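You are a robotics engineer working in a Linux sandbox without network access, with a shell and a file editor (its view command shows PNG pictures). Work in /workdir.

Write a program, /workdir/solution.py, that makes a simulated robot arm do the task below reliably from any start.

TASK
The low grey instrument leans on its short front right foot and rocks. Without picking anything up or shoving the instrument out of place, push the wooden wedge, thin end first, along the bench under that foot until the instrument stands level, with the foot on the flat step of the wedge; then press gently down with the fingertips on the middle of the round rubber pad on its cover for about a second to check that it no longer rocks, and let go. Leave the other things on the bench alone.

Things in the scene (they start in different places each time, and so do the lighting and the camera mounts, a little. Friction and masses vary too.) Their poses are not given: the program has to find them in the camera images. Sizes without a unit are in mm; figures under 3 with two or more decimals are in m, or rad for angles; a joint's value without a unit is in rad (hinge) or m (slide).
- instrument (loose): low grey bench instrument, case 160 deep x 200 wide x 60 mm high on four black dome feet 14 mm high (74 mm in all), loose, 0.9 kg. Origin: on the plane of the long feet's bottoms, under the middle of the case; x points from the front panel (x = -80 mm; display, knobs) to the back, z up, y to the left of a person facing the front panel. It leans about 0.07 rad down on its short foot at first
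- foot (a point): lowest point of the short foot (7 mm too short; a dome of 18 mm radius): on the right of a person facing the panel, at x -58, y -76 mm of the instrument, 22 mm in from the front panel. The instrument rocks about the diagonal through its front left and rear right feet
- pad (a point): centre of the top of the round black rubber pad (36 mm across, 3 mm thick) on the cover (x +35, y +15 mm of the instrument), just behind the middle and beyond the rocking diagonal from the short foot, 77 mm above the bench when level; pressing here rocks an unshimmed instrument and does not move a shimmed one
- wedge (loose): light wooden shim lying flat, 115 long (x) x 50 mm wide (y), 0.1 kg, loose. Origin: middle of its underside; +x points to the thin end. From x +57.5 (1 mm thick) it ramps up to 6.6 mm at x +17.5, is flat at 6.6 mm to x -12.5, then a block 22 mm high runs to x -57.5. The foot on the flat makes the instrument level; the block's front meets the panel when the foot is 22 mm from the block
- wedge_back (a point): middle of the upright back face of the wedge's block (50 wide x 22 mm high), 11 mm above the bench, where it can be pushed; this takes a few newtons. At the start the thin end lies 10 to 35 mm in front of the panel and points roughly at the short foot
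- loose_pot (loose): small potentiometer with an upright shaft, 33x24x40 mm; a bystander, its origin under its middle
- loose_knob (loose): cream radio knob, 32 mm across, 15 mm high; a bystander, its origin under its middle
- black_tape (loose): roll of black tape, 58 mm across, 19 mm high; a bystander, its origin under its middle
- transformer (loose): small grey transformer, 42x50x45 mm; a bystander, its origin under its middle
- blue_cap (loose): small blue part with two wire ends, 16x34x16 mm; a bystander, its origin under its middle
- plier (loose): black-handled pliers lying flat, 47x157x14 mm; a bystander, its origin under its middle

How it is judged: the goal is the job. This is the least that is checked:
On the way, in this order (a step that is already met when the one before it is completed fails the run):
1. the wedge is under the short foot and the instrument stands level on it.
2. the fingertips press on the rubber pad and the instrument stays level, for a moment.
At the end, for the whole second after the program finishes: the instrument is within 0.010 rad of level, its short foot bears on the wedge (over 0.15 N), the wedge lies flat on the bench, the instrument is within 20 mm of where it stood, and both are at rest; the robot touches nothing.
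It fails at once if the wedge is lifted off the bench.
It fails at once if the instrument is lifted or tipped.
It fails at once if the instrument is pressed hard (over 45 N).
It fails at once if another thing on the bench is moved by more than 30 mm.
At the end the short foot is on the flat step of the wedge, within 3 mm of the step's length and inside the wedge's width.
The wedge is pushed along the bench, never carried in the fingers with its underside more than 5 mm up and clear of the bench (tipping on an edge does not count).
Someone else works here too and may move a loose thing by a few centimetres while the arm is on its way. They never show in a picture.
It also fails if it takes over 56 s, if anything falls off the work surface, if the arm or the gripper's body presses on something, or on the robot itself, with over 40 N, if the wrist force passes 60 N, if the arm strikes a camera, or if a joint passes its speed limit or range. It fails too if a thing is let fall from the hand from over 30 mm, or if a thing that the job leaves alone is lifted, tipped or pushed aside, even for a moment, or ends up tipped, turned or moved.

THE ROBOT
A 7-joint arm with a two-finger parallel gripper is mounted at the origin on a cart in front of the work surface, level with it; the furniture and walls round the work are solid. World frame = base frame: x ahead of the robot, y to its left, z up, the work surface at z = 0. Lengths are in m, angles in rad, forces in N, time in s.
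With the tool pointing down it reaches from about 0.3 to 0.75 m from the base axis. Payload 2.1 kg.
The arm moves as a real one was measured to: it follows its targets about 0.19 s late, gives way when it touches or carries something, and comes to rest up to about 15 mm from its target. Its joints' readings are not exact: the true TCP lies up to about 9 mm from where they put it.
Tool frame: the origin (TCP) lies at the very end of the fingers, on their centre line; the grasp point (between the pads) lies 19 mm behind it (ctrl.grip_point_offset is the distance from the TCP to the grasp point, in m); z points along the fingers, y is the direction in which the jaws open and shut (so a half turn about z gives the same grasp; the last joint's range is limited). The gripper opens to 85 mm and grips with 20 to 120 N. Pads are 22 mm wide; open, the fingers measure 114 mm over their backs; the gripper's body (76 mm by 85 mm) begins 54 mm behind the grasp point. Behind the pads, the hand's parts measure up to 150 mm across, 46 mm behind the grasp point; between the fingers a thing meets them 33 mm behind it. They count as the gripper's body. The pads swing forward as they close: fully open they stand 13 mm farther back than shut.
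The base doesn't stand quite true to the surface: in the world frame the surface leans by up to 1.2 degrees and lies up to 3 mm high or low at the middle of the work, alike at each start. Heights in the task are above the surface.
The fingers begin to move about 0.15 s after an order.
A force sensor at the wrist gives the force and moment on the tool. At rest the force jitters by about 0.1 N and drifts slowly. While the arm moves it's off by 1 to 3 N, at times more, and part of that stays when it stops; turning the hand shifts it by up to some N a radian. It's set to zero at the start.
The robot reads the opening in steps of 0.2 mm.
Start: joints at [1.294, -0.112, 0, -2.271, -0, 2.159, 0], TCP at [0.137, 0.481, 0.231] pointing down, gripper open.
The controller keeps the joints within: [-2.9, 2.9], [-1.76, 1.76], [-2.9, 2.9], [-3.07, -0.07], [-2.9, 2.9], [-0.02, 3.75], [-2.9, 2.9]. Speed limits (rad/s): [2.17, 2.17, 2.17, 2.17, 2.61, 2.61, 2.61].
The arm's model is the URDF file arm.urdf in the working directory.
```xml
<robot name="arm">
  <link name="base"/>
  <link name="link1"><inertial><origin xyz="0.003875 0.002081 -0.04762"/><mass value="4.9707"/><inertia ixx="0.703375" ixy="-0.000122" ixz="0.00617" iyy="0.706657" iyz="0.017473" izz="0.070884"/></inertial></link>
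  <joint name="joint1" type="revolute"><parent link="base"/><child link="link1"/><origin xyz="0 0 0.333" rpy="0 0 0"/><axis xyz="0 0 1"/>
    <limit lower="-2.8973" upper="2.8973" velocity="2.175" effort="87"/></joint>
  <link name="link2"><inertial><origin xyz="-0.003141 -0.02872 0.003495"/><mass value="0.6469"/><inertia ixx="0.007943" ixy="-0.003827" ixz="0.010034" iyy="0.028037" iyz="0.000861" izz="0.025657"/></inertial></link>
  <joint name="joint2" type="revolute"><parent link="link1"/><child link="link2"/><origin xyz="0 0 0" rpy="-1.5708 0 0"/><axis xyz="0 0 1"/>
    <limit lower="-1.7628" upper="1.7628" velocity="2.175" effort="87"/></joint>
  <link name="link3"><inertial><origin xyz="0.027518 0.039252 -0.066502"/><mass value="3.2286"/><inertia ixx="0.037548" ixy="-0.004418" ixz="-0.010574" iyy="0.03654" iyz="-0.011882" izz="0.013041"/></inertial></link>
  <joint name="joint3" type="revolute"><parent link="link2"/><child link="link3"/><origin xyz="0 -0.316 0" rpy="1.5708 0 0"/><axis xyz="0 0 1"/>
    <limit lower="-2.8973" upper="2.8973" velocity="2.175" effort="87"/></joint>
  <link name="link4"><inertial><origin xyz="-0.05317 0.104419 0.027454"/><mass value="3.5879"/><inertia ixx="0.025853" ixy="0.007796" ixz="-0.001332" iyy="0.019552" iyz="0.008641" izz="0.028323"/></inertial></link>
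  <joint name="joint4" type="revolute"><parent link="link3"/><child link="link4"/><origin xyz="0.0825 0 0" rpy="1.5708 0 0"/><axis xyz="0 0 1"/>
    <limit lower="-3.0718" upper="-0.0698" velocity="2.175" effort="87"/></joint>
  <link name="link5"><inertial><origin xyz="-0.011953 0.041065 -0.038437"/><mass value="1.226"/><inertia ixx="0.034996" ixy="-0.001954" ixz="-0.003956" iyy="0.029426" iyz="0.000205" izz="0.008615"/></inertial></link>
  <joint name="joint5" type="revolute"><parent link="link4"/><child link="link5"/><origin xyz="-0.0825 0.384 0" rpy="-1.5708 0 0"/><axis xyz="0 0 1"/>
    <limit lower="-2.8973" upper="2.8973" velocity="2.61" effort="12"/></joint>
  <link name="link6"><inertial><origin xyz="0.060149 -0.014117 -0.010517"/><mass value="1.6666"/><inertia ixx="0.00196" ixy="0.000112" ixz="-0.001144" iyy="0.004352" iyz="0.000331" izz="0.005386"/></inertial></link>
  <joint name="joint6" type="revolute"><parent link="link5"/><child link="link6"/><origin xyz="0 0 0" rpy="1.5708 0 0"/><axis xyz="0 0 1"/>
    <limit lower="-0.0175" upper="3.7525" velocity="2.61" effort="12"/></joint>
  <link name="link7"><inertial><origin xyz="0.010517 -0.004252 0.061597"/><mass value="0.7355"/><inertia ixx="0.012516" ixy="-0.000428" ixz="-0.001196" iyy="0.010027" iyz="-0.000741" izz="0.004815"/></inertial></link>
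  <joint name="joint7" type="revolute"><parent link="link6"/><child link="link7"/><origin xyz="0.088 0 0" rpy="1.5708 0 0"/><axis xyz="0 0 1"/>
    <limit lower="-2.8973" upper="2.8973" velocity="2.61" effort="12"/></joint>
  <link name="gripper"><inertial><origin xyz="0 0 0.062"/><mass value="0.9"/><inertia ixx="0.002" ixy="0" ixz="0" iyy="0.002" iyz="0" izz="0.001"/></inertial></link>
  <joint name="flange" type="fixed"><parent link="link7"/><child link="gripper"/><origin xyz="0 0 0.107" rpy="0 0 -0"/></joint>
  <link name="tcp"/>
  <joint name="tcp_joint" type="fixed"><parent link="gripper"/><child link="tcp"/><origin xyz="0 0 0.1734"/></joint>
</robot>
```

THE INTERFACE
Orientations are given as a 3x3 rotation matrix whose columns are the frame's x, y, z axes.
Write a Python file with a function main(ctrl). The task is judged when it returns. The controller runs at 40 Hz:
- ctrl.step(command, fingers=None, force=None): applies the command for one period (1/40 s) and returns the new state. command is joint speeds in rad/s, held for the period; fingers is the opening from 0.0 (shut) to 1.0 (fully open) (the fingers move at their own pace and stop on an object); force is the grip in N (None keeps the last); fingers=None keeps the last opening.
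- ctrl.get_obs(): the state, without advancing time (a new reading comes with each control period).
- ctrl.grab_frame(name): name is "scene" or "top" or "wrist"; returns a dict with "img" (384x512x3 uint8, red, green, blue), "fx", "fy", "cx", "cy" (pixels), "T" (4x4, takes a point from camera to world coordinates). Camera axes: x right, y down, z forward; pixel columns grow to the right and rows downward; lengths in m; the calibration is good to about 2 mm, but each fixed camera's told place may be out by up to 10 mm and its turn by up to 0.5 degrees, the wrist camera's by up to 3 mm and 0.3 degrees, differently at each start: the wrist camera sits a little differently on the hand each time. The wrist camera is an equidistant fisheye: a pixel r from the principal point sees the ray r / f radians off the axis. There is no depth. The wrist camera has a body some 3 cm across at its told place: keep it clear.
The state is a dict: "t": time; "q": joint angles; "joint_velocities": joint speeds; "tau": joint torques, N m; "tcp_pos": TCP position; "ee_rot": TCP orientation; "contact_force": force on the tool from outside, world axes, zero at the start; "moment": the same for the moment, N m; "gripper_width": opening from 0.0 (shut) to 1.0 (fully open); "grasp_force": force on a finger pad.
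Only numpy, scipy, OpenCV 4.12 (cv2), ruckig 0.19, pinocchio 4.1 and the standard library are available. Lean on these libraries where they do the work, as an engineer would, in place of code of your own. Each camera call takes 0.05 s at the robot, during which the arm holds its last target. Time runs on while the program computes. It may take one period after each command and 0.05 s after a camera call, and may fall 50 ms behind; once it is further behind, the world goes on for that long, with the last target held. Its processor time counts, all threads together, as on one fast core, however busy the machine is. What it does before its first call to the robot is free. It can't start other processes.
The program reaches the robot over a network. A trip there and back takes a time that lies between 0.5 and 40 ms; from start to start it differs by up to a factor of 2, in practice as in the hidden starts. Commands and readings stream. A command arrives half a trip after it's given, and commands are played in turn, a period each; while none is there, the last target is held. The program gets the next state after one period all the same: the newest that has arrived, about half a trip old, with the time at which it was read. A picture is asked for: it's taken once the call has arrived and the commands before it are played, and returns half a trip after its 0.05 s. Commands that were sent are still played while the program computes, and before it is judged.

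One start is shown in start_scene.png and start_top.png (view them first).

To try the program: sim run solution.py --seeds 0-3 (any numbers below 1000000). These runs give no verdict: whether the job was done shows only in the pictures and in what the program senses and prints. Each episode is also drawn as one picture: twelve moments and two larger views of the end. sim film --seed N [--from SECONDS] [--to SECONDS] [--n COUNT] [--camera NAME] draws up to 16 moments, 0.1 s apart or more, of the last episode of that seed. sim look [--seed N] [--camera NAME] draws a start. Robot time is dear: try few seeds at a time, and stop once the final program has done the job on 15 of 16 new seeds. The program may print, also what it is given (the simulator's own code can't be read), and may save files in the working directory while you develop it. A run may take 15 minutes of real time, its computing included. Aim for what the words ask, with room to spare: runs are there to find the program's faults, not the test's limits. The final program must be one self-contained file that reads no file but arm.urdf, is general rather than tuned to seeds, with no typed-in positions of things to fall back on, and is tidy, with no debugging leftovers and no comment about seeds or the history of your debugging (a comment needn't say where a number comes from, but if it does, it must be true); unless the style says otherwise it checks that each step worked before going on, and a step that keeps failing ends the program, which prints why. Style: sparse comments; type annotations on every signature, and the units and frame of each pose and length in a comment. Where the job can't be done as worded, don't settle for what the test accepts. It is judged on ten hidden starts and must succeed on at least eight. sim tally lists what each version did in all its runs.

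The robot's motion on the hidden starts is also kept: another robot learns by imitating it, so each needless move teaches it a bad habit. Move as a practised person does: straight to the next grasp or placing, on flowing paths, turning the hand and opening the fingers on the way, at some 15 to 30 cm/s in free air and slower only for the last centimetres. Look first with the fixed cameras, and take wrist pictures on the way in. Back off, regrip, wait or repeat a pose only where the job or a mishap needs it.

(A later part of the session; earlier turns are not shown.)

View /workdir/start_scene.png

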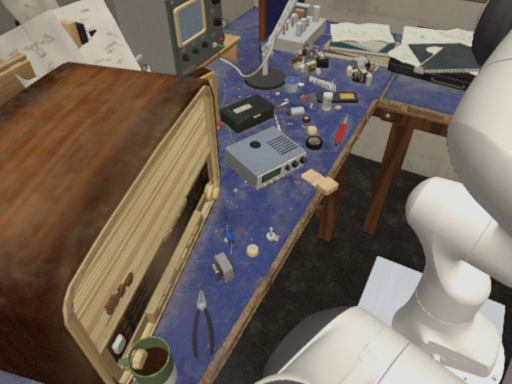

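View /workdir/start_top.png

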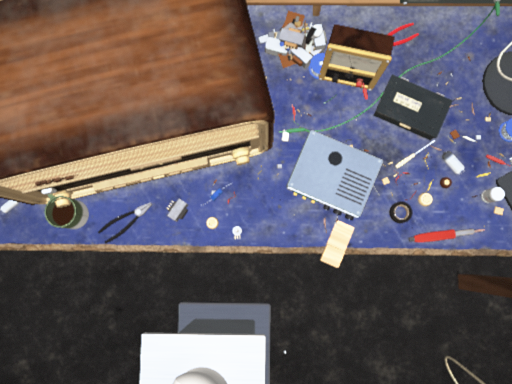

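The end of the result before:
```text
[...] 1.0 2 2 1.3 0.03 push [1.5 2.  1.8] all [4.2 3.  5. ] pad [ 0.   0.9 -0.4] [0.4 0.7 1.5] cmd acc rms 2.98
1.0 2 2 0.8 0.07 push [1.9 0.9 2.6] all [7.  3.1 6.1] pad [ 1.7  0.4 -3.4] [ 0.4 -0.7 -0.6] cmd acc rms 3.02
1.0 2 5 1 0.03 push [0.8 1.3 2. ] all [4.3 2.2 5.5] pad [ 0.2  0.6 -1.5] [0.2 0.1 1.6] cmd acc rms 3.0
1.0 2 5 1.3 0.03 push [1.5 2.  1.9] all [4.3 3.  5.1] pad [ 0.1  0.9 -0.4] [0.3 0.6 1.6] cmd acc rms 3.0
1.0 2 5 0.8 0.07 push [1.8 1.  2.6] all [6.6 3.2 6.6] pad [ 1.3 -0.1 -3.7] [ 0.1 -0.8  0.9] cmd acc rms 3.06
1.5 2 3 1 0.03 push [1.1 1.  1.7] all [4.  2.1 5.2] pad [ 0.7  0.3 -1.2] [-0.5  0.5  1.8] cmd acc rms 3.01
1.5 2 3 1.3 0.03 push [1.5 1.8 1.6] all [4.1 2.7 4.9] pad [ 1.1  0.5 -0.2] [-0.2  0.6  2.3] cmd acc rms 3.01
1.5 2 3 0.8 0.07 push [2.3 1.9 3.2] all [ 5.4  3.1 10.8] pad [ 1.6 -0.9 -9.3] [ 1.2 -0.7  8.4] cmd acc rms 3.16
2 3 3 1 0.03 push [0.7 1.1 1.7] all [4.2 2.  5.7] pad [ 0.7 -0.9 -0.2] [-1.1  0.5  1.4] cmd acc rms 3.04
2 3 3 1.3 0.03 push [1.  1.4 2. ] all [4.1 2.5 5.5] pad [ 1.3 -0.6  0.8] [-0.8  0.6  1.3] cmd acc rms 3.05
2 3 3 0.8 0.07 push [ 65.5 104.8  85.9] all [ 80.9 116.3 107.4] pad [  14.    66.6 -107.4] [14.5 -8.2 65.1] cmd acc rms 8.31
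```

```bash
cd /workdir; python -c "
import pickle,numpy as np
np.set_printoptions(precision=1,suppress=True,linewidth=190)
for n in ('340666','337669'):
  F,St,L,P=pickle.load(open(f'data/r_{n}.pkl','rb'));qt=F[0][1]['q']+np.cumsum([s[0] for s in St],0)/40
  for i in range(len(St)-175,len(St)-70,4):
    o=St[i][1];print(round(o['t'],2),(L[i][3]['tcp_pos']-L[i][1][:3])*1e3,(qt[i]-o['q'])*1e3,o['joint_velocities'][[0,2,4]]*1e3,np.round(o['tau'][[0,2,4]]*10))
"
```

```text
9.43 [-2.   1.4  1.7] [   4.8    0.6   -1.5  113.9   22.2 -132.5   -8.7] [ 0.2  0.3 -0.4] [ 5. -0.  5.]
9.53 [-3.8  1.2  1.8] [   4.5   47.9    1.5  164.5   29.5 -139.5  -13.4] [-0.4  0.5 -0.8] [ 5.  4. 13.]
9.63 [-4.7 -0.   1.6] [   6.1  106.4    4.8  218.4   33.3 -142.8   -9.1] [-0.2  3.7 -0.2] [ 8.  8. 16.]
9.73 [-5.8 -1.1  2.5] [   9.2  146.3    7.4  257.8   34.8 -146.3    4. ] [ 3.9 25.7 25.2] [11. 10. 17.]
9.83 [-5.2 -1.4  2.1] [  11.2  171.1    7.3  285.5   33.2 -150.4   14.7] [20.1 37.7 47. ] [11. 11. 17.]
9.93 [-3.7 -0.5  0.2] [  11.   183.5    5.   303.9   30.3 -154.9   19.2] [34.2 37.2 42.7] [ 9.  9. 17.]
10.03 [-2.1  0.7 -2.2] [   9.4  188.1    2.6  314.2   28.5 -157.2   17.9] [40.2 25.8 26.6] [ 5.  7. 18.]
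10.13 [-1.   1.5 -3.7] [   7.7  188.2    1.3  315.7   28.  -154.5   15.4] [36.1 14.2 20.4] [ 3.  6. 18.]
10.23 [-0.6  1.2 -3.6] [   7.4  184.1    1.2  305.3   27.8 -144.2   14.9] [26.5  7.8 21.9] [ 5.  8. 18.]
10.46 [ 2.2 -3.2  0.3] [  9.9 110.9   0.6 165.   23.9 -70.5  16.8] [-19.9   0.6  10.3] [24. 24. 19.]
10.56 [ 2.5 -6.9  1. ] [ 15.  119.7   2.5 167.3  24.4 -67.2  21.1] [-6.3 -2.1 15.4] [34. 30. 19.]
10.66 [-1.7 -7.9  1.7] [ 19.3 117.    4.1 157.   23.2 -55.4  25.5] [-13.3  -0.9  32.5] [50. 43. 19.]
10.76 [-4.8 -8.7  3.5] [ 24.1 108.5   4.5 136.5  20.  -40.5  30.4] [ 0.6 13.5 36.6] [57. 46. 18.]
10.86 [-5.2 -8.8  4.6] [ 28.2  92.    2.8 107.6  16.2 -27.5  34. ] [-0.1 17.5 27.2] [66. 52. 17.]
10.96 [-4.5 -8.6  5. ] [31.9 72.   0.6 70.6 12.5 -0.3 35.5] [ 2.  12.4 18. ] [75. 56. 17.]
11.06 [-4.1 -8.3  4.6] [35.8 53.3 -2.2 41.3  9.7 18.1 35.8] [10.7  8.1 -9.3] [82. 60. 16.]
11.16 [-4.1 -7.1  3.6] [38.7 37.6 -4.8 20.6  6.2 31.5 36. ] [ 6.8 -0.8 16. ] [87. 61. 14.]
11.26 [-3.9 -6.5  2.5] [ 41.8  16.6  -7.6 -10.    4.4  43.9  32.3] [ 1.7 -0.2  2.4] [94. 64. 14.]
11.36 [-3.2 -6.6  2.3] [ 39.8  12.7  -8.6 -10.9   6.4  38.1  27.4] [ 0.8 -0.7  0.9] [99. 65. 13.]
11.46 [-2.3 -7.   2.8] [ 38.1  12.8  -8.6 -10.3   7.7  34.6  26.1] [0.6 0.4 0.7] [93. 61. 13.]
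11.56 [-2.1 -7.   3.6] [ 38.   13.6  -8.8 -10.8   7.6  35.8  25.8] [-0.4  0.1  3.2] [89. 58. 13.]
11.66 [-2.  -7.   4.3] [ 38.   14.1  -8.9 -11.4   7.5  36.9  25.8] [ 0.1 -0.4  0. ] [88. 58. 13.]
11.76 [-1.9 -7.   4.4] [ 38.1  13.8  -9.  -11.9   7.6  37.2  25.7] [ 0.4  0.  -0.7] [88. 58. 13.]
11.86 [-1.8 -7.1  4.2] [ 38.2  13.   -9.1 -12.5   7.7  37.1  25.7] [ 0.2  0.6 -0.1] [88. 58. 13.]
11.96 [-1.7 -7.1  3.8] [ 38.3  12.2  -9.2 -12.9   7.8  36.8  25.7] [-0.6  0.2  0.9] [88. 58. 13.]
12.06 [-1.4 -7.2  3.9] [ 38.2   6.6  -9.2 -14.3   7.9  32.3  25.6] [0.1 0.2 1.6] [89. 58. 13.]
12.16 [-1.4 -7.2  5.5] [ 38.3   8.2  -9.3 -13.9   8.   33.1  25.5] [-0.  -0.2  0.6] [88. 58. 13.]
10.19 [-1.  -1.1  1.5] [  30.7  -40.1    0.5   62.8  -43.5 -118.8   77.4] [58.2 43.9 -4.9] [15. 14. -9.]
10.29 [-1.3  2.2  2. ] [  35.6    1.2   -1.   106.3  -50.2 -123.8   88.1] [137.2   5.3 -74.7] [10. 12. -8.]
10.39 [-1.   3.8  1.7] [  36.9   37.6    0.9  144.1  -50.9 -128.9   91.1] [160.9   2.4 -99.4] [ 7. 10. -8.]
10.49 [-1.   3.9  1.1] [  38.7   86.3    3.1  186.2  -49.4 -129.9   91.2] [164.7   9.7 -99.2] [ 7. 10. -7.]
10.59 [-2.   3.4  2. ] [  42.3  118.9    4.3  215.2  -48.  -130.    91.8] [171.6  20.6 -89.1] [ 8. 11. -7.]
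10.69 [-2.4  2.1  1.9] [  46.4  138.6    4.3  233.1  -47.3 -129.6   92.4] [188.4  23.4 -83.6] [ 9. 13. -7.]
10.79 [-2.3  0.8  0.4] [  48.9  146.8    3.5  241.3  -46.1 -128.8   91.1] [209.2  23.2 -80.7] [10. 14. -7.]
10.89 [-1.6  0.2 -1.4] [  48.8  146.5    2.   240.1  -43.9 -125.5   86.5] [224.   16.7 -76.2] [ 8. 14. -6.]
10.99 [-0.7  0.3 -2.6] [  46.   140.3    0.2  228.7  -40.8 -117.2   79. ] [229.2   6.4 -66.6] [ 5. 13. -6.]
11.09 [ 0.4  0.7 -2.5] [  45.9  128.9   -7.8  204.7  -36.6 -101.5   69. ] [217.   -1.  -53.5] [ 2. 12. -6.]
11.32 [ 8.3  2.8 -2. ] [ 30.1  75.3 -15.5 106.2 -29.4 -53.3  44.7] [ 85.4   1.1 -23.3] [-18.  -9.  -6.]
11.42 [ 6.5  2.1 -2.4] [ 30.9  70.5 -19.1  95.3 -26.5 -45.8  42.5] [ 76.  -12.5 -15.2] [ 8.  6. -6.]
11.52 [ 2.5  1.  -1.3] [ 30.5  67.1 -18.7  83.8 -25.2 -34.3  41.9] [ 90.4 -36.4  -0.5] [ 5.  5. -6.]
11.62 [-0.2 -0.3  0.7] [ 29.4  63.5 -18.3  68.4 -21.5 -16.8  39.5] [ 85.1 -30.   -0.3] [ 7.  6. -5.]
11.72 [-1.7 -0.7  2.6] [ 27.5  57.8 -23.5  49.4   1.    8.8  27. ] [ 82.7 -25.8   0.2] [ 5.  5. -4.]
11.82 [-2.8  0.2  3.4] [ 23.8  49.9 -27.   37.   19.1  23.1  14.4] [ 79.7 -44.3   1.1] [-0.  0.  7.]
11.92 [-3.5  0.5  2.5] [ 19.4  40.8 -25.4  29.2  26.2  28.1   7. ] [ 56.5 -56.    0.2] [-1. -0. 15.]
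12.02 [-3.6 -0.5  1. ] [ 15.   25.3 -23.1  14.3  32.6  28.4 -14.2] [ 25.8 -43.3   1.8] [ 3.  2. 18.]
12.12 [-3.4 -1.7 -0.5] [ 14.6  12.9 -21.5   4.6  36.2  24.  -27.3] [  7.3 -28.2  15.6] [ 5.  3. 18.]
12.22 [-3.1 -2.8 -1. ] [ 16.2   9.3 -22.5   2.   34.5  19.7 -27.2] [  2.3 -16.9  18.7] [10.  5. 18.]
12.32 [-3.1 -3.4 -0.5] [ 16.7   9.7 -22.4   1.2  34.4  20.4 -27.9] [ 13.7 -22.9  10.5] [ 8.  4. 18.]
12.42 [-3.2 -3.7  0.4] [ 16.4  10.7 -21.7   0.7  34.5  22.  -28.5] [ 16.8 -20.9  10.3] [ 8.  3. 18.]
12.52 [-3.2 -3.8  1. ] [ 15.9  11.2 -21.1   0.1  34.4  22.9 -28.9] [ 15.4 -17.8  10.5] [ 7.  2. 18.]
12.62 [-3.  -3.7  1.1] [ 15.4  11.  -20.6  -0.4  34.3  23.1 -29. ] [ 14.8 -15.4  10.6] [ 6.  2. 18.]
12.72 [-2.8 -3.7  1.3] [ 15.1   8.9 -20.4  -1.3  34.2  21.7 -29.1] [ 12.8 -15.8   6.1] [ 6.  1. 18.]
12.82 [-2.7 -3.8  3.1] [ 14.8  11.  -20.   -1.5  34.1  23.8 -29.2] [  9.3 -11.6   9.7] [ 6.  1. 18.]
12.92 [-2.8 -3.8  4.5] [ 14.7  12.9 -19.9  -1.6  33.9  25.7 -29.1] [  8.6 -10.3   9.4] [ 7.  1. 18.]
```

```bash
cd /workdir; sim film --seed 4 --from 9.8 --to 12.3 --n 4 --camera top; python -c "
import pickle,cv2,numpy as np,glob
d=pickle.load(open('data/start_337935.pkl','rb'))
cv2.imwrite('m.png',np.hstack([cv2.resize(d['top']['img'][:240,100:320,::-1],None,fx=3.5,fy=3.5,interpolation=2),cv2.resize(d['scene']['img'][10:250,60:280,::-1],None,fx=3.5,fy=3.5,interpolation=2)]))
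for n in glob.glob('data/r_*'):
  F,St,L,P=pickle.load(open(n,'rb'));T=np.array([s[1]['tau'][0] for s in St]);print(n,abs(T).max().round(1),St[abs(T).argmax()][1]['t'],St[-60][1]['tcp_pos'].round(3))
"
```

View /workdir/m.png

```text
picture: /workdir/pics/part_0_4.png
data/r_342360.pkl 1.5 0.6083 [ 0.611 -0.334  0.082]
data/r_321266.pkl 1.6 0.575 [ 0.642 -0.331  0.082]
data/r_337669.pkl 1.8 9.5917 [ 0.619 -0.325  0.082]
data/r_340666.pkl 12.1 13.6833 [ 0.669 -0.336  0.082]
data/r_327545.pkl 1.7 0.75 [ 0.438 -0.289  0.011]
data/r_315147.pkl 10.9 14.425 [ 0.618 -0.312  0.082]
```

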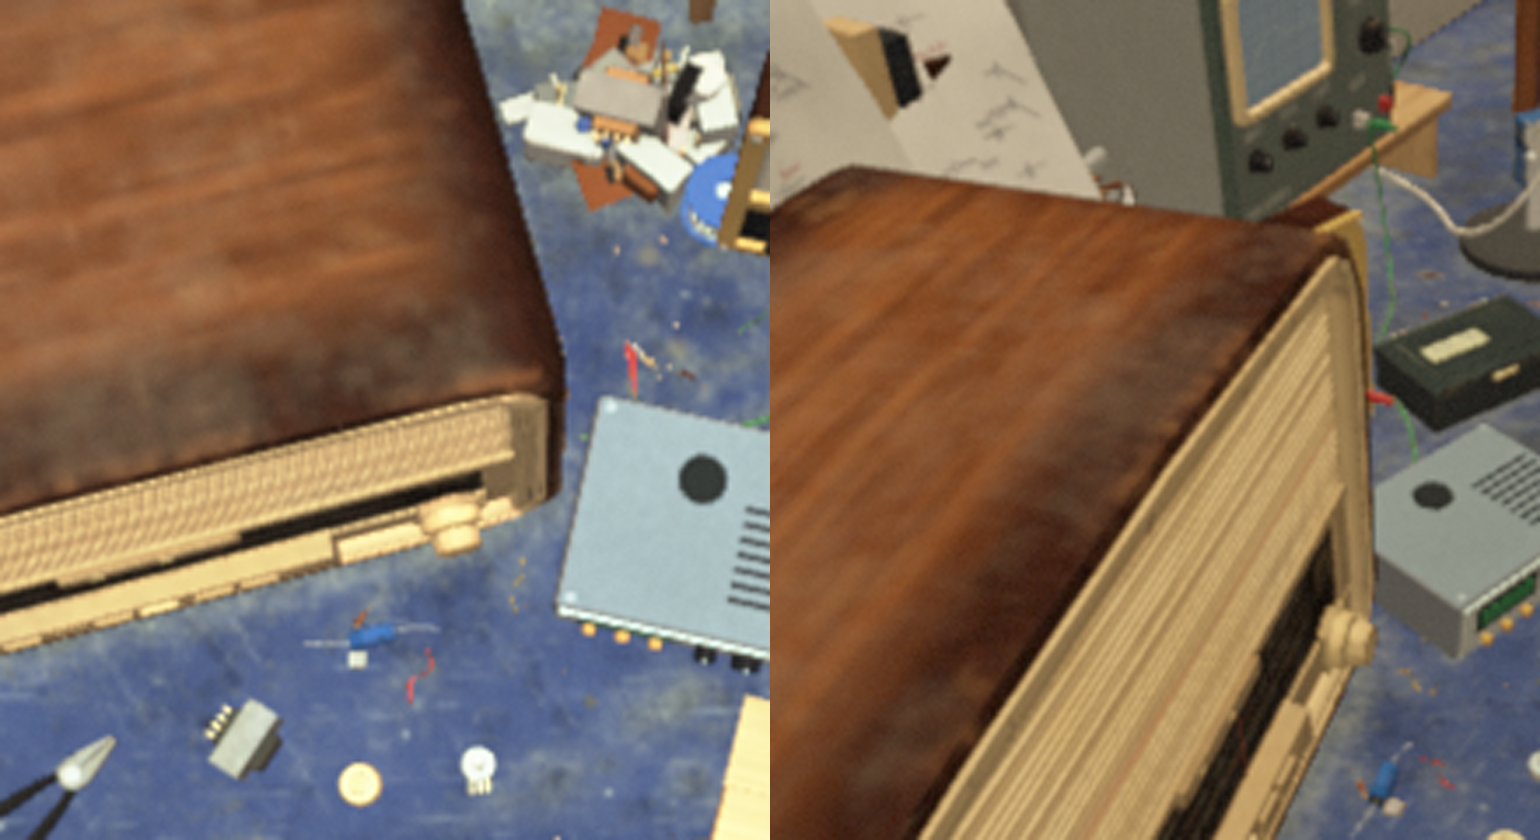

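View /workdir/pics/part_0_4.png

```bash
cd /workdir; cat > t8.py <<'E'
import pickle,numpy as np,glob,pinocchio as pin
np.set_printoptions(precision=3,suppress=True,linewidth=190)
d=pickle.load(open('data/start_337935.pkl','rb'))
def ray(n,u,v):
    f=d[n];r=f['T'][:3,:3]@[(u-f['cx'])/f['fx'],(v-f['cy'])/f['fy'],1];return f['T'][:3,3],r/np.linalg.norm(r)
def tri(a,b):
    (p,r),(q,s)=ray('top',*a),ray('scene',*b);t=np.linalg.lstsq(np.c_[r,-s],q-p,rcond=None)[0];return p+r*t[0],q+s*t[1]
print(tri((100+535/3.5,398/3.5),(60+568/3.5,10+258/3.5)))
def at(u,v,z): p,r=ray('top',u,v);return p+r*(z-p[2])/r[2]
for z in (.35,.38,.4): print(z,at(100+565/3.5,370/3.5,z),at(100+465/3.5,0,z),at(100,510/3.5,z),at(0,170,z))
print(at(100+558/3.5,497/3.5,0),at(100,650/3.5,0))
for n in ('340666','315147'):
  F,St,L,P=pickle.load(open(f'data/r_{n}.pkl','rb'))
  m=pin.buildModelFromUrdf('arm.urdf');D=m.createData()
  for _,o in St[-175::10]:
    pin.forwardKinematics(m,D,o['q']);print(n,round(o['t'],1),o['tau'][[0,2,4]],D.oMi[5].translation,D.oMi[5].act(np.array([0,.13,0])),o['contact_force'])
E
python t8.py
```

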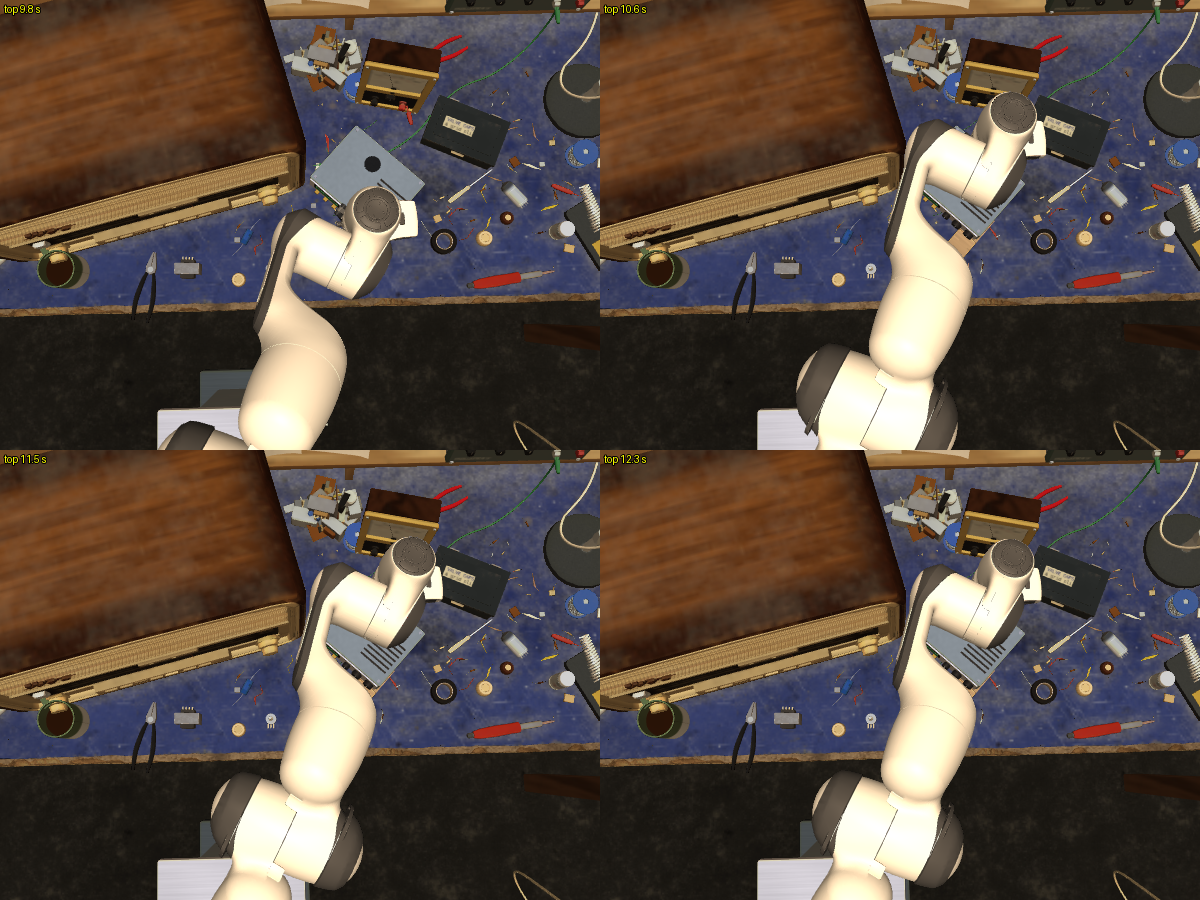

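```text
(array([ 0.609, -0.142,  0.358]), array([ 0.622, -0.135,  0.361]))
0.35 [ 0.627 -0.159  0.35 ] [ 0.848 -0.106  0.35 ] [0.552 0.158 0.35 ] [0.508 0.351 0.35 ]
0.38 [ 0.619 -0.159  0.38 ] [ 0.833 -0.107  0.38 ] [0.546 0.149 0.38 ] [0.503 0.336 0.38 ]
0.4 [ 0.613 -0.158  0.4  ] [ 0.823 -0.107  0.4  ] [0.542 0.144 0.4  ] [0.499 0.327 0.4  ]
[ 0.629 -0.161  0.   ] [0.52  0.257 0.   ]
340666 9.4 [ 0.46  -0.029  0.489] [ 0.376 -0.208  0.347] [ 0.436 -0.093  0.345] [-0.78   2.567 -0.439]
340666 9.7 [0.969 0.958 1.736] [ 0.401 -0.221  0.383] [ 0.461 -0.106  0.38 ] [-0.367  0.787  1.419]
340666 9.9 [0.883 0.909 1.748] [ 0.449 -0.241  0.407] [ 0.509 -0.125  0.405] [ 0.956 -0.692  0.34 ]
340666 10.2 [0.371 0.695 1.818] [ 0.505 -0.261  0.42 ] [ 0.564 -0.145  0.418] [0.282 1.886 0.565]
340666 10.6 [3.37 3.05 1.89] [ 0.558 -0.286  0.425] [ 0.617 -0.17   0.424] [ 1.278  0.525 -0.228]
340666 10.8 [6.208 4.962 1.768] [ 0.574 -0.294  0.414] [ 0.634 -0.178  0.414] [ 1.036  0.272 -0.251]
340666 11.1 [8.193 6.023 1.63 ] [ 0.585 -0.298  0.395] [ 0.645 -0.182  0.395] [-0.267  0.742  0.977]
340666 11.3 [9.667 6.47  1.311] [ 0.589 -0.298  0.379] [ 0.648 -0.182  0.38 ] [ 0.245  1.015 -0.424]
340666 11.6 [8.892 5.818 1.296] [ 0.589 -0.298  0.373] [ 0.649 -0.182  0.374] [0.31  1.234 0.122]
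340666 11.8 [8.847 5.775 1.301] [ 0.59  -0.298  0.368] [ 0.649 -0.183  0.369] [0.99  1.227 0.609]
340666 12.1 [8.851 5.759 1.292] [ 0.59  -0.298  0.363] [ 0.649 -0.183  0.364] [-1.797  3.657  8.917]
340666 12.3 [8.858 5.759 1.3  ] [ 0.59  -0.298  0.363] [ 0.649 -0.183  0.364] [-1.732  3.17   8.067]
340666 12.6 [8.864 5.751 1.304] [ 0.59  -0.298  0.363] [ 0.649 -0.183  0.364] [-1.912  3.307  8.006]
340666 12.8 [8.872 5.749 1.3  ] [ 0.59  -0.298  0.363] [ 0.649 -0.183  0.364] [-1.816  3.293  8.279]
340666 13.1 [8.874 5.739 1.306] [ 0.59  -0.298  0.363] [ 0.649 -0.183  0.364] [-1.951  3.154  8.144]
340666 13.4 [11.411  7.21   1.065] [ 0.59  -0.298  0.363] [ 0.649 -0.182  0.364] [-1.859  3.519  4.268]
340666 13.6 [12.136  7.802  0.959] [ 0.591 -0.298  0.369] [ 0.65  -0.182  0.37 ] [ 0.064  2.116 -1.445]
340666 13.9 [12.114  7.575  0.936] [ 0.592 -0.298  0.405] [ 0.651 -0.182  0.406] [ 0.743  1.173 -0.55 ]
315147 10.0 [0.741 0.104 0.054] [ 0.335 -0.193  0.322] [ 0.396 -0.079  0.32 ] [0.019 0.001 0.593]
315147 10.3 [0.784 0.741 1.462] [ 0.349 -0.199  0.375] [ 0.41  -0.084  0.372] [ 0.359 -2.303  0.13 ]
315147 10.5 [0.811 0.73  1.744] [ 0.38  -0.21   0.411] [ 0.441 -0.095  0.409] [-0.884 -0.299  0.392]
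315147 10.8 [0.719 0.784 1.771] [ 0.429 -0.227  0.435] [ 0.488 -0.112  0.433] [ 1.841  0.937 -0.354]
315147 11.1 [0.167 0.749 1.783] [ 0.504 -0.252  0.436] [ 0.562 -0.135  0.435] [3.305 0.334 0.144]
315147 11.4 [0.874 1.416 1.831] [ 0.527 -0.259  0.421] [ 0.584 -0.142  0.42 ] [ 0.629 -0.279  0.419]
315147 11.6 [3.436 3.18  1.951] [ 0.539 -0.266  0.399] [ 0.596 -0.149  0.399] [ 1.01  -0.629  0.675]
315147 11.9 [4.398 3.78  1.957] [ 0.541 -0.271  0.382] [ 0.598 -0.155  0.382] [ 1.244 -1.701  0.999]
315147 12.1 [6.014 4.972 1.891] [ 0.541 -0.273  0.366] [ 0.599 -0.156  0.366] [ 0.791 -0.307  0.33 ]
315147 12.4 [7.747 6.38  1.963] [ 0.541 -0.273  0.363] [ 0.599 -0.156  0.363] [-4.088  3.15  12.124]
315147 12.6 [8.545 7.086 2.029] [ 0.541 -0.273  0.363] [ 0.599 -0.156  0.363] [-5.859  3.788 11.192]
315147 12.9 [9.147 7.644 2.088] [ 0.541 -0.273  0.363] [ 0.599 -0.156  0.363] [-7.265  3.932 10.088]
315147 13.1 [9.667 8.081 2.08 ] [ 0.541 -0.272  0.363] [ 0.599 -0.156  0.363] [ 0.783 -0.568  0.109]
315147 13.4 [9.848 8.304 2.099] [ 0.541 -0.27   0.36 ] [ 0.598 -0.153  0.36 ] [-2.48  -5.22  10.194]
315147 13.7 [10.763  9.029  2.162] [ 0.541 -0.27   0.36 ] [ 0.598 -0.153  0.36 ] [-2.226 -5.25  10.696]
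315147 14.0 [10.577  8.968  2.188] [ 0.541 -0.27   0.361] [ 0.598 -0.153  0.361] [ 1.476 -1.077  0.275]
315147 14.2 [10.61   9.123  2.318] [ 0.541 -0.27   0.377] [ 0.598 -0.154  0.376] [ 0.983  0.625 -0.721]
315147 14.5 [10.197  8.693  2.552] [ 0.541 -0.271  0.415] [ 0.599 -0.155  0.415] [ 0.712 -0.27  -1.206]
```

```bash
cd /workdir; cat > clr.py <<'E'
import numpy as np,pinocchio as pin
m=pin.buildModelFromUrdf('arm.urdf');D=m.createData();fid=m.getFrameId('tcp')
C=np.array([.597,-.163,.43]);A=np.array([[.972,.235,0],[-.235,.972,0],[0,0,-1]])
def dist(p):
    u=A@(p-C);o=np.maximum(-u,0);return np.linalg.norm(o) if o.any() else -u.min()
SPH=[(5,(0,.082,0),.05),(5,(0,.075,-.06),.045),(5,(0,.065,-.12),.04),(5,(0,.03,-.2),.06),(5,(0,0,-.26),.06),(5,(0,0,0),.055),(6,(.088,.03,0),.05),(6,(.088,-.03,0),.05),(7,(0,0,.08),.05),(7,(0,0,.16),.05),(7,(0,.04,.21),.035),(7,(0,-.04,.21),.035),(7,(-.083,.015,.14),.025),(4,(0,0,0),.09),(4,(-.08,.08,0),.07)]
def clear(q):
    pin.forwardKinematics(m,D,q);d=[dist(D.oMi[j].act(np.array(p,float)))-r for j,p,r in SPH];return min(d),int(np.argmin(d))
def ik(p,R,q3):
    q=np.array([-.5,.5,0,-1.8,0,2.3,0.])
    for i in range(150):
        pin.framesForwardKinematics(m,D,q);M=D.oMf[fid]
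        e=np.r_[np.array(p)-M.translation,pin.log3(R@M.rotation.T)]
        J=pin.computeFrameJacobian(m,D,q,fid,pin.LOCAL_WORLD_ALIGNED);Ji=np.linalg.pinv(J)
        n=np.zeros(7);n[2]=q3-q[2]
        q+=.3*(Ji@e+(np.eye(7)-Ji@J)@n)
    return q
if __name__=='__main__':
  np.set_printoptions(precision=2,suppress=True,linewidth=190)
  for roll,tilt,q3 in [(0,0,0),(0,0,.5),(0,0,-.5),(0,0,1),(0,0,-1),(.2,0,0),(0,.3,0),(.2,.2,0),(.25,.25,0),(.3,0,0),(.3,.2,0),(.2,.2,.5),(.2,.2,-.5),(.3,.3,0)]:
    o=[]
    for p,h in (((.618,-.312),-.71),((.669,-.33),-.75),((.62,-.27),-.2),((.67,-.27),-.2),((.67,-.28),-.8),((.64,-.24),-.5)):
        R=pin.rpy.rpyToMatrix(0,0,h)@pin.rpy.rpyToMatrix(0,-tilt,0)@pin.rpy.rpyToMatrix(roll,0,0)@np.diag([1,-1,-1.]);q=ik((*p,.08),R,q3);c=clear(q);o.append((round(c[0]*1e3),c[1]))
    print(roll,tilt,q3,o,q)
E
python clr.py
```

```text
0 0 0 [(-8, 0), (-2, 1), (-27, 0), (-47, 0), (-37, 0), (-47, 0)] [-0.36  0.61  0.   -1.66 -0.    2.27  0.14]
0 0 0.5 [(16, 0), (16, 0), (-1, 0), (-38, 0), (-29, 0), (-21, 0)] [-0.78  0.68  0.5  -1.65 -0.39  2.23  0.37]
0 0 -0.5 [(-20, 0), (-23, 1), (-54, 0), (-54, 1), (-53, 1), (-74, 0)] [ 0.06  0.68 -0.5  -1.65  0.39  2.23 -0.08]
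0 0 1 [(43, 0), (30, 0), (25, 0), (-16, 0), (-9, 0), (2, 0)] [-1.13  0.93  1.   -1.61 -0.86  2.04  0.6 ]
0 0 -1 [(-42, 1), (-34, 2), (-56, 0), (-83, 1), (-76, 1), (-82, 0)] [ 0.42  0.93 -1.   -1.61  0.86  2.04 -0.32]
0.2 0 0 [(29, 0), (34, 1), (-2, 0), (-8, 1), (-10, 0), (-34, 0)] [-0.42  0.6   0.   -1.68  0.27  2.29 -0.09]
0 0.3 0 [(44, 0), (-4, 0), (27, 0), (-13, 0), (-5, 0), (-3, 7)] [-0.36  0.47 -0.   -2.01 -0.12  2.78  0.25]
0.2 0.2 0 [(24, 0), (6, 0), (8, 0), (-17, 0), (-21, 0), (-7, 0)] [-0.39  0.5   0.   -1.92  0.36  2.61 -0.21]
0.25 0.25 0 [(28, 0), (9, 0), (18, 0), (-5, 0), (-15, 0), (-4, 0)] [-0.39  0.49  0.   -1.96  0.51  2.67 -0.35]
0.3 0 0 [(51, 0), (54, 1), (24, 0), (14, 1), (7, 0), (-14, 0)] [-0.45  0.61  0.   -1.68  0.4   2.27 -0.21]
0.3 0.2 0 [(35, 0), (25, 0), (25, 0), (11, 0), (-18, 0), (-7, 0)] [-0.42  0.51  0.   -1.9   0.54  2.57 -0.39]
0.2 0.2 0.5 [(62, 0), (36, 0), (38, 0), (6, 0), (20, 0), (21, 11)] [-0.88  0.57  0.5  -1.93 -0.14  2.64  0.12]
0.2 0.2 -0.5 [(1, 0), (-5, 1), (-8, 0), (-19, 1), (-53, 0), (-34, 0)] [ 0.07  0.57 -0.5  -1.88  0.76  2.5  -0.45]
0.3 0.3 0 [(31, 0), (12, 0), (30, 0), (9, 0), (-14, 0), (-1, 0)] [-0.39  0.48  0.   -1.98  0.68  2.71 -0.53]
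```

```bash
cd /workdir; cat > t9.py <<'E'
from clr import *
np.set_printoptions(precision=2,suppress=True,linewidth=190)
for q3 in (.6,.9,1.2,1.5):
  for roll,tilt in [(0,0),(0,.15),(0,.25),(.12,0),(.12,.15),(.2,.1),(.2,0)]:
    o=[]
    for p,h in (((.618,-.312),-.71),((.669,-.33),-.75),((.62,-.275),-.2),((.66,-.275),-.2),((.68,-.3),-.8),((.64,-.25),-.5)):
        R=pin.rpy.rpyToMatrix(0,0,h)@pin.rpy.rpyToMatrix(0,-tilt,0)@pin.rpy.rpyToMatrix(roll,0,0)@np.diag([1,-1,-1.]);q=ik((*p,.08),R,q3);c=clear(q);o.append((round(c[0]*1e3),c[1]))
    print(q3,roll,tilt,o,q,D.oMi[4].translation)
for q3 in (.6,.9,1.2):
  for p,h,t in (((.34,-.30,.01),-.3,.08),((.37,-.19,.01),-1,.08),((.49,-.27,.01),-.75,.08),((.5,-.33,.01),-.15,.08),((.42,-.21,.2),-1,.35),((.35,-.33,.2),-.1,.35)):
    q=ik(p,pin.rpy.rpyToMatrix(0,0,h)@pin.rpy.rpyToMatrix(0,-t,0)@np.diag([1,-1,-1.]),q3);print(q3,p,q,clear(q))
E
python t9.py
```

```text
0.6 0 0 [(21, 0), (18, 0), (5, 0), (-26, 0), (-7, 0), (-15, 0)] [-0.87  0.72  0.6  -1.62 -0.48  2.19  0.4 ] [ 0.2  -0.17  0.53]
0.6 0 0.15 [(45, 0), (11, 0), (39, 11), (7, 0), (-14, 0), (15, 6)] [-0.91  0.64  0.6  -1.81 -0.56  2.44  0.48] [ 0.19 -0.16  0.55]
0.6 0 0.25 [(56, 6), (25, 0), (36, 11), (33, 0), (7, 0), (6, 6)] [-0.94  0.6   0.6  -1.91 -0.66  2.59  0.57] [ 0.18 -0.16  0.56]
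0.6 0.12 0 [(42, 0), (38, 0), (14, 0), (-4, 0), (10, 0), (-5, 0)] [-0.91  0.71  0.6  -1.65 -0.34  2.25  0.28] [ 0.2  -0.18  0.53]
0.6 0.12 0.15 [(58, 0), (30, 0), (39, 0), (9, 0), (6, 0), (28, 0)] [-0.95  0.63  0.6  -1.84 -0.38  2.5   0.31] [ 0.18 -0.17  0.55]
0.6 0.2 0.1 [(59, 0), (43, 0), (35, 0), (14, 0), (15, 0), (20, 0)] [-0.96  0.65  0.6  -1.79 -0.24  2.45  0.18] [ 0.18 -0.18  0.54]
0.6 0.2 0 [(55, 0), (52, 0), (25, 0), (14, 0), (22, 0), (4, 0)] [-0.94  0.71  0.6  -1.66 -0.24  2.28  0.19] [ 0.19 -0.18  0.53]
0.9 0 0 [(38, 0), (27, 0), (22, 0), (-11, 0), (0, 0), (-1, 0)] [-1.08  0.87  0.9  -1.6  -0.76  2.09  0.54] [ 0.19 -0.21  0.5 ]
0.9 0 0.15 [(62, 0), (26, 0), (39, 11), (24, 0), (1, 0), (15, 6)] [-1.15  0.79  0.9  -1.78 -0.86  2.31  0.64] [ 0.17 -0.21  0.52]
0.9 0 0.25 [(56, 6), (40, 0), (36, 11), (45, 11), (19, 0), (6, 6)] [-1.19  0.75  0.9  -1.88 -0.97  2.44  0.74] [ 0.15 -0.21  0.53]
0.9 0.12 0 [(61, 0), (49, 0), (33, 0), (10, 0), (22, 0), (14, 0)] [-1.13  0.87  0.9  -1.63 -0.64  2.16  0.44] [ 0.18 -0.22  0.5 ]
0.9 0.12 0.15 [(80, 0), (49, 0), (46, 11), (31, 0), (25, 0), (29, 11)] [-1.2   0.79  0.9  -1.81 -0.73  2.4   0.51] [ 0.15 -0.22  0.52]
0.9 0.2 0.1 [(83, 0), (61, 0), (53, 11), (32, 0), (35, 0), (36, 11)] [-1.21  0.81  0.9  -1.77 -0.6   2.36  0.39] [ 0.15 -0.22  0.51]
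0.9 0.2 0 [(75, 0), (64, 0), (44, 0), (26, 0), (36, 0), (25, 0)] [-1.16  0.87  0.9  -1.64 -0.56  2.2   0.37] [ 0.17 -0.23  0.5 ]
1.2 0 0 [(52, 0), (35, 0), (36, 0), (1, 0), (8, 0), (11, 0)] [-1.23  1.11  1.2  -1.57 -1.08  1.9   0.66] [ 0.17 -0.25  0.45]
1.2 0 0.15 [(70, 6), (36, 0), (39, 11), (37, 0), (11, 0), (15, 6)] [-1.33  1.05  1.2  -1.75 -1.19  2.09  0.77] [ 0.14 -0.26  0.46]
1.2 0 0.25 [(56, 6), (49, 0), (36, 11), (45, 11), (26, 0), (6, 6)] [-1.38  1.02  1.2  -1.85 -1.3   2.2   0.86] [ 0.13 -0.27  0.47]
1.2 0.12 0 [(78, 0), (60, 0), (50, 0), (23, 0), (33, 0), (31, 0)] [-1.29  1.11  1.2  -1.6  -0.99  1.98  0.59] [ 0.16 -0.26  0.45]
1.2 0.12 0.15 [(87, 11), (63, 0), (46, 11), (49, 0), (39, 0), (29, 11)] [-1.38  1.06  1.2  -1.77 -1.1   2.18  0.68] [ 0.13 -0.27  0.46]
1.2 0.2 0.1 [(94, 11), (76, 0), (53, 11), (50, 0), (52, 0), (36, 11)] [-1.39  1.09  1.2  -1.73 -0.99  2.17  0.58] [ 0.13 -0.28  0.45]
1.2 0.2 0 [(95, 0), (76, 0), (56, 11), (39, 0), (50, 0), (41, 11)] [-1.33  1.12  1.2  -1.61 -0.92  2.03  0.54] [ 0.15 -0.27  0.44]
1.5 0 0 [(60, 0), (39, 0), (43, 11), (8, 0), (13, 0), (18, 0)] [-1.3   1.42  1.5  -1.55 -1.42  1.64  0.74] [ 0.16 -0.28  0.37]
1.5 0 0.15 [(70, 6), (40, 0), (39, 11), (43, 0), (15, 0), (15, 6)] [-1.41  1.43  1.5  -1.73 -1.55  1.77  0.82] [ 0.13 -0.3   0.37]
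1.5 0 0.25 [(56, 6), (50, 0), (36, 11), (45, 11), (27, 0), (6, 6)] [-1.48  1.44  1.5  -1.84 -1.66  1.84  0.89] [ 0.11 -0.3   0.37]
1.5 0.12 0 [(89, 0), (66, 0), (51, 11), (32, 0), (40, 0), (37, 11)] [-1.36  1.44  1.5  -1.57 -1.35  1.72  0.69] [ 0.15 -0.29  0.37]
1.5 0.12 0.15 [(87, 11), (69, 0), (46, 11), (56, 11), (44, 0), (29, 11)] [-1.47  1.45  1.5  -1.75 -1.48  1.85  0.76] [ 0.11 -0.3   0.36]
1.5 0.2 0.1 [(94, 11), (85, 0), (53, 11), (62, 0), (60, 0), (36, 11)] [-1.47  1.47  1.5  -1.7  -1.39  1.86  0.69] [ 0.11 -0.31  0.36]
1.5 0.2 0 [(100, 11), (84, 0), (56, 11), (49, 0), (58, 0), (41, 11)] [-1.4   1.46  1.5  -1.58 -1.3   1.77  0.65] [ 0.13 -0.3   0.36]
0.6 (0.34, -0.3, 0.01) [-1.43  0.28  0.6  -2.59 -0.44  2.87 -0.13] (np.float64(0.23372099329818238), 11)
0.6 (0.37, -0.19, 0.01) [-1.17  0.2   0.6  -2.69 -0.61  2.89  1.  ] (np.float64(0.15603587544751074), 11)
0.6 (0.49, -0.27, 0.01) [-1.15  0.52  0.6  -2.22 -0.66  2.65  0.72] (np.float64(0.07676733962367335), 11)
0.6 (0.5, -0.33, 0.01) [-1.21  0.61  0.6  -2.08 -0.57  2.6  -0.07] (np.float64(0.12424396126683745), 11)
0.6 (0.42, -0.21, 0.2) [-0.97 -0.39  0.6  -2.69  0.02  2.66  0.61] (np.float64(0.11819788406315365), 11)
0.6 (0.35, -0.33, 0.2) [-1.42 -0.32  0.6  -2.59  0.7   2.48 -1.25] (np.float64(0.24378540679024369), 0)
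0.9 (0.34, -0.3, 0.01) [-1.78  0.41  0.9  -2.55 -0.82  2.77  0.14] (np.float64(0.23372099330561655), 11)
0.9 (0.37, -0.19, 0.01) [-1.52  0.29  0.9  -2.66 -0.87  2.81  1.19] (np.float64(0.15603587544736047), 11)
0.9 (0.49, -0.27, 0.01) [-1.44  0.68  0.9  -2.18 -0.98  2.5   0.91] (np.float64(0.07676733962483372), 11)
0.9 (0.5, -0.33, 0.01) [-1.49  0.79  0.9  -2.04 -0.92  2.44  0.14] (np.float64(0.12424396127064788), 11)
0.9 (0.42, -0.21, 0.2) [-1.24 -0.49  0.9  -2.68  0.34  2.63  0.38] (np.float64(0.11819788406318041), 11)
0.9 (0.35, -0.33, 0.2) [-1.74 -0.42  0.9  -2.57  0.87  2.38 -1.37] (np.float64(0.23593649327271488), 0)
1.2 (0.34, -0.3, 0.01) [-2.1   0.74  1.2  -2.5  -1.24  2.48  0.39] (np.float64(0.23372099959302953), 11)
1.2 (0.37, -0.19, 0.01) [-1.85  0.55  1.2  -2.61 -1.22  2.57  1.41] (np.float64(0.15603587253927745), 11)
1.2 (0.49, -0.27, 0.01) [-1.68  1.02  1.2  -2.15 -1.33  2.19  1.06] (np.float64(0.07676734123627506), 11)
1.2 (0.5, -0.33, 0.01) [-1.71  1.11  1.2  -2.   -1.29  2.15  0.29] (np.float64(0.12424396220893066), 11)
1.2 (0.42, -0.21, 0.2) [-1.52 -0.75  1.19 -2.64  0.82  2.46  0.04] (np.float64(0.11819786857650375), 11)
1.2 (0.35, -0.33, 0.2) [-2.1  -0.75  1.19 -2.53  1.18  2.08 -1.55] (np.float64(0.2263518245925466), 0)
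```

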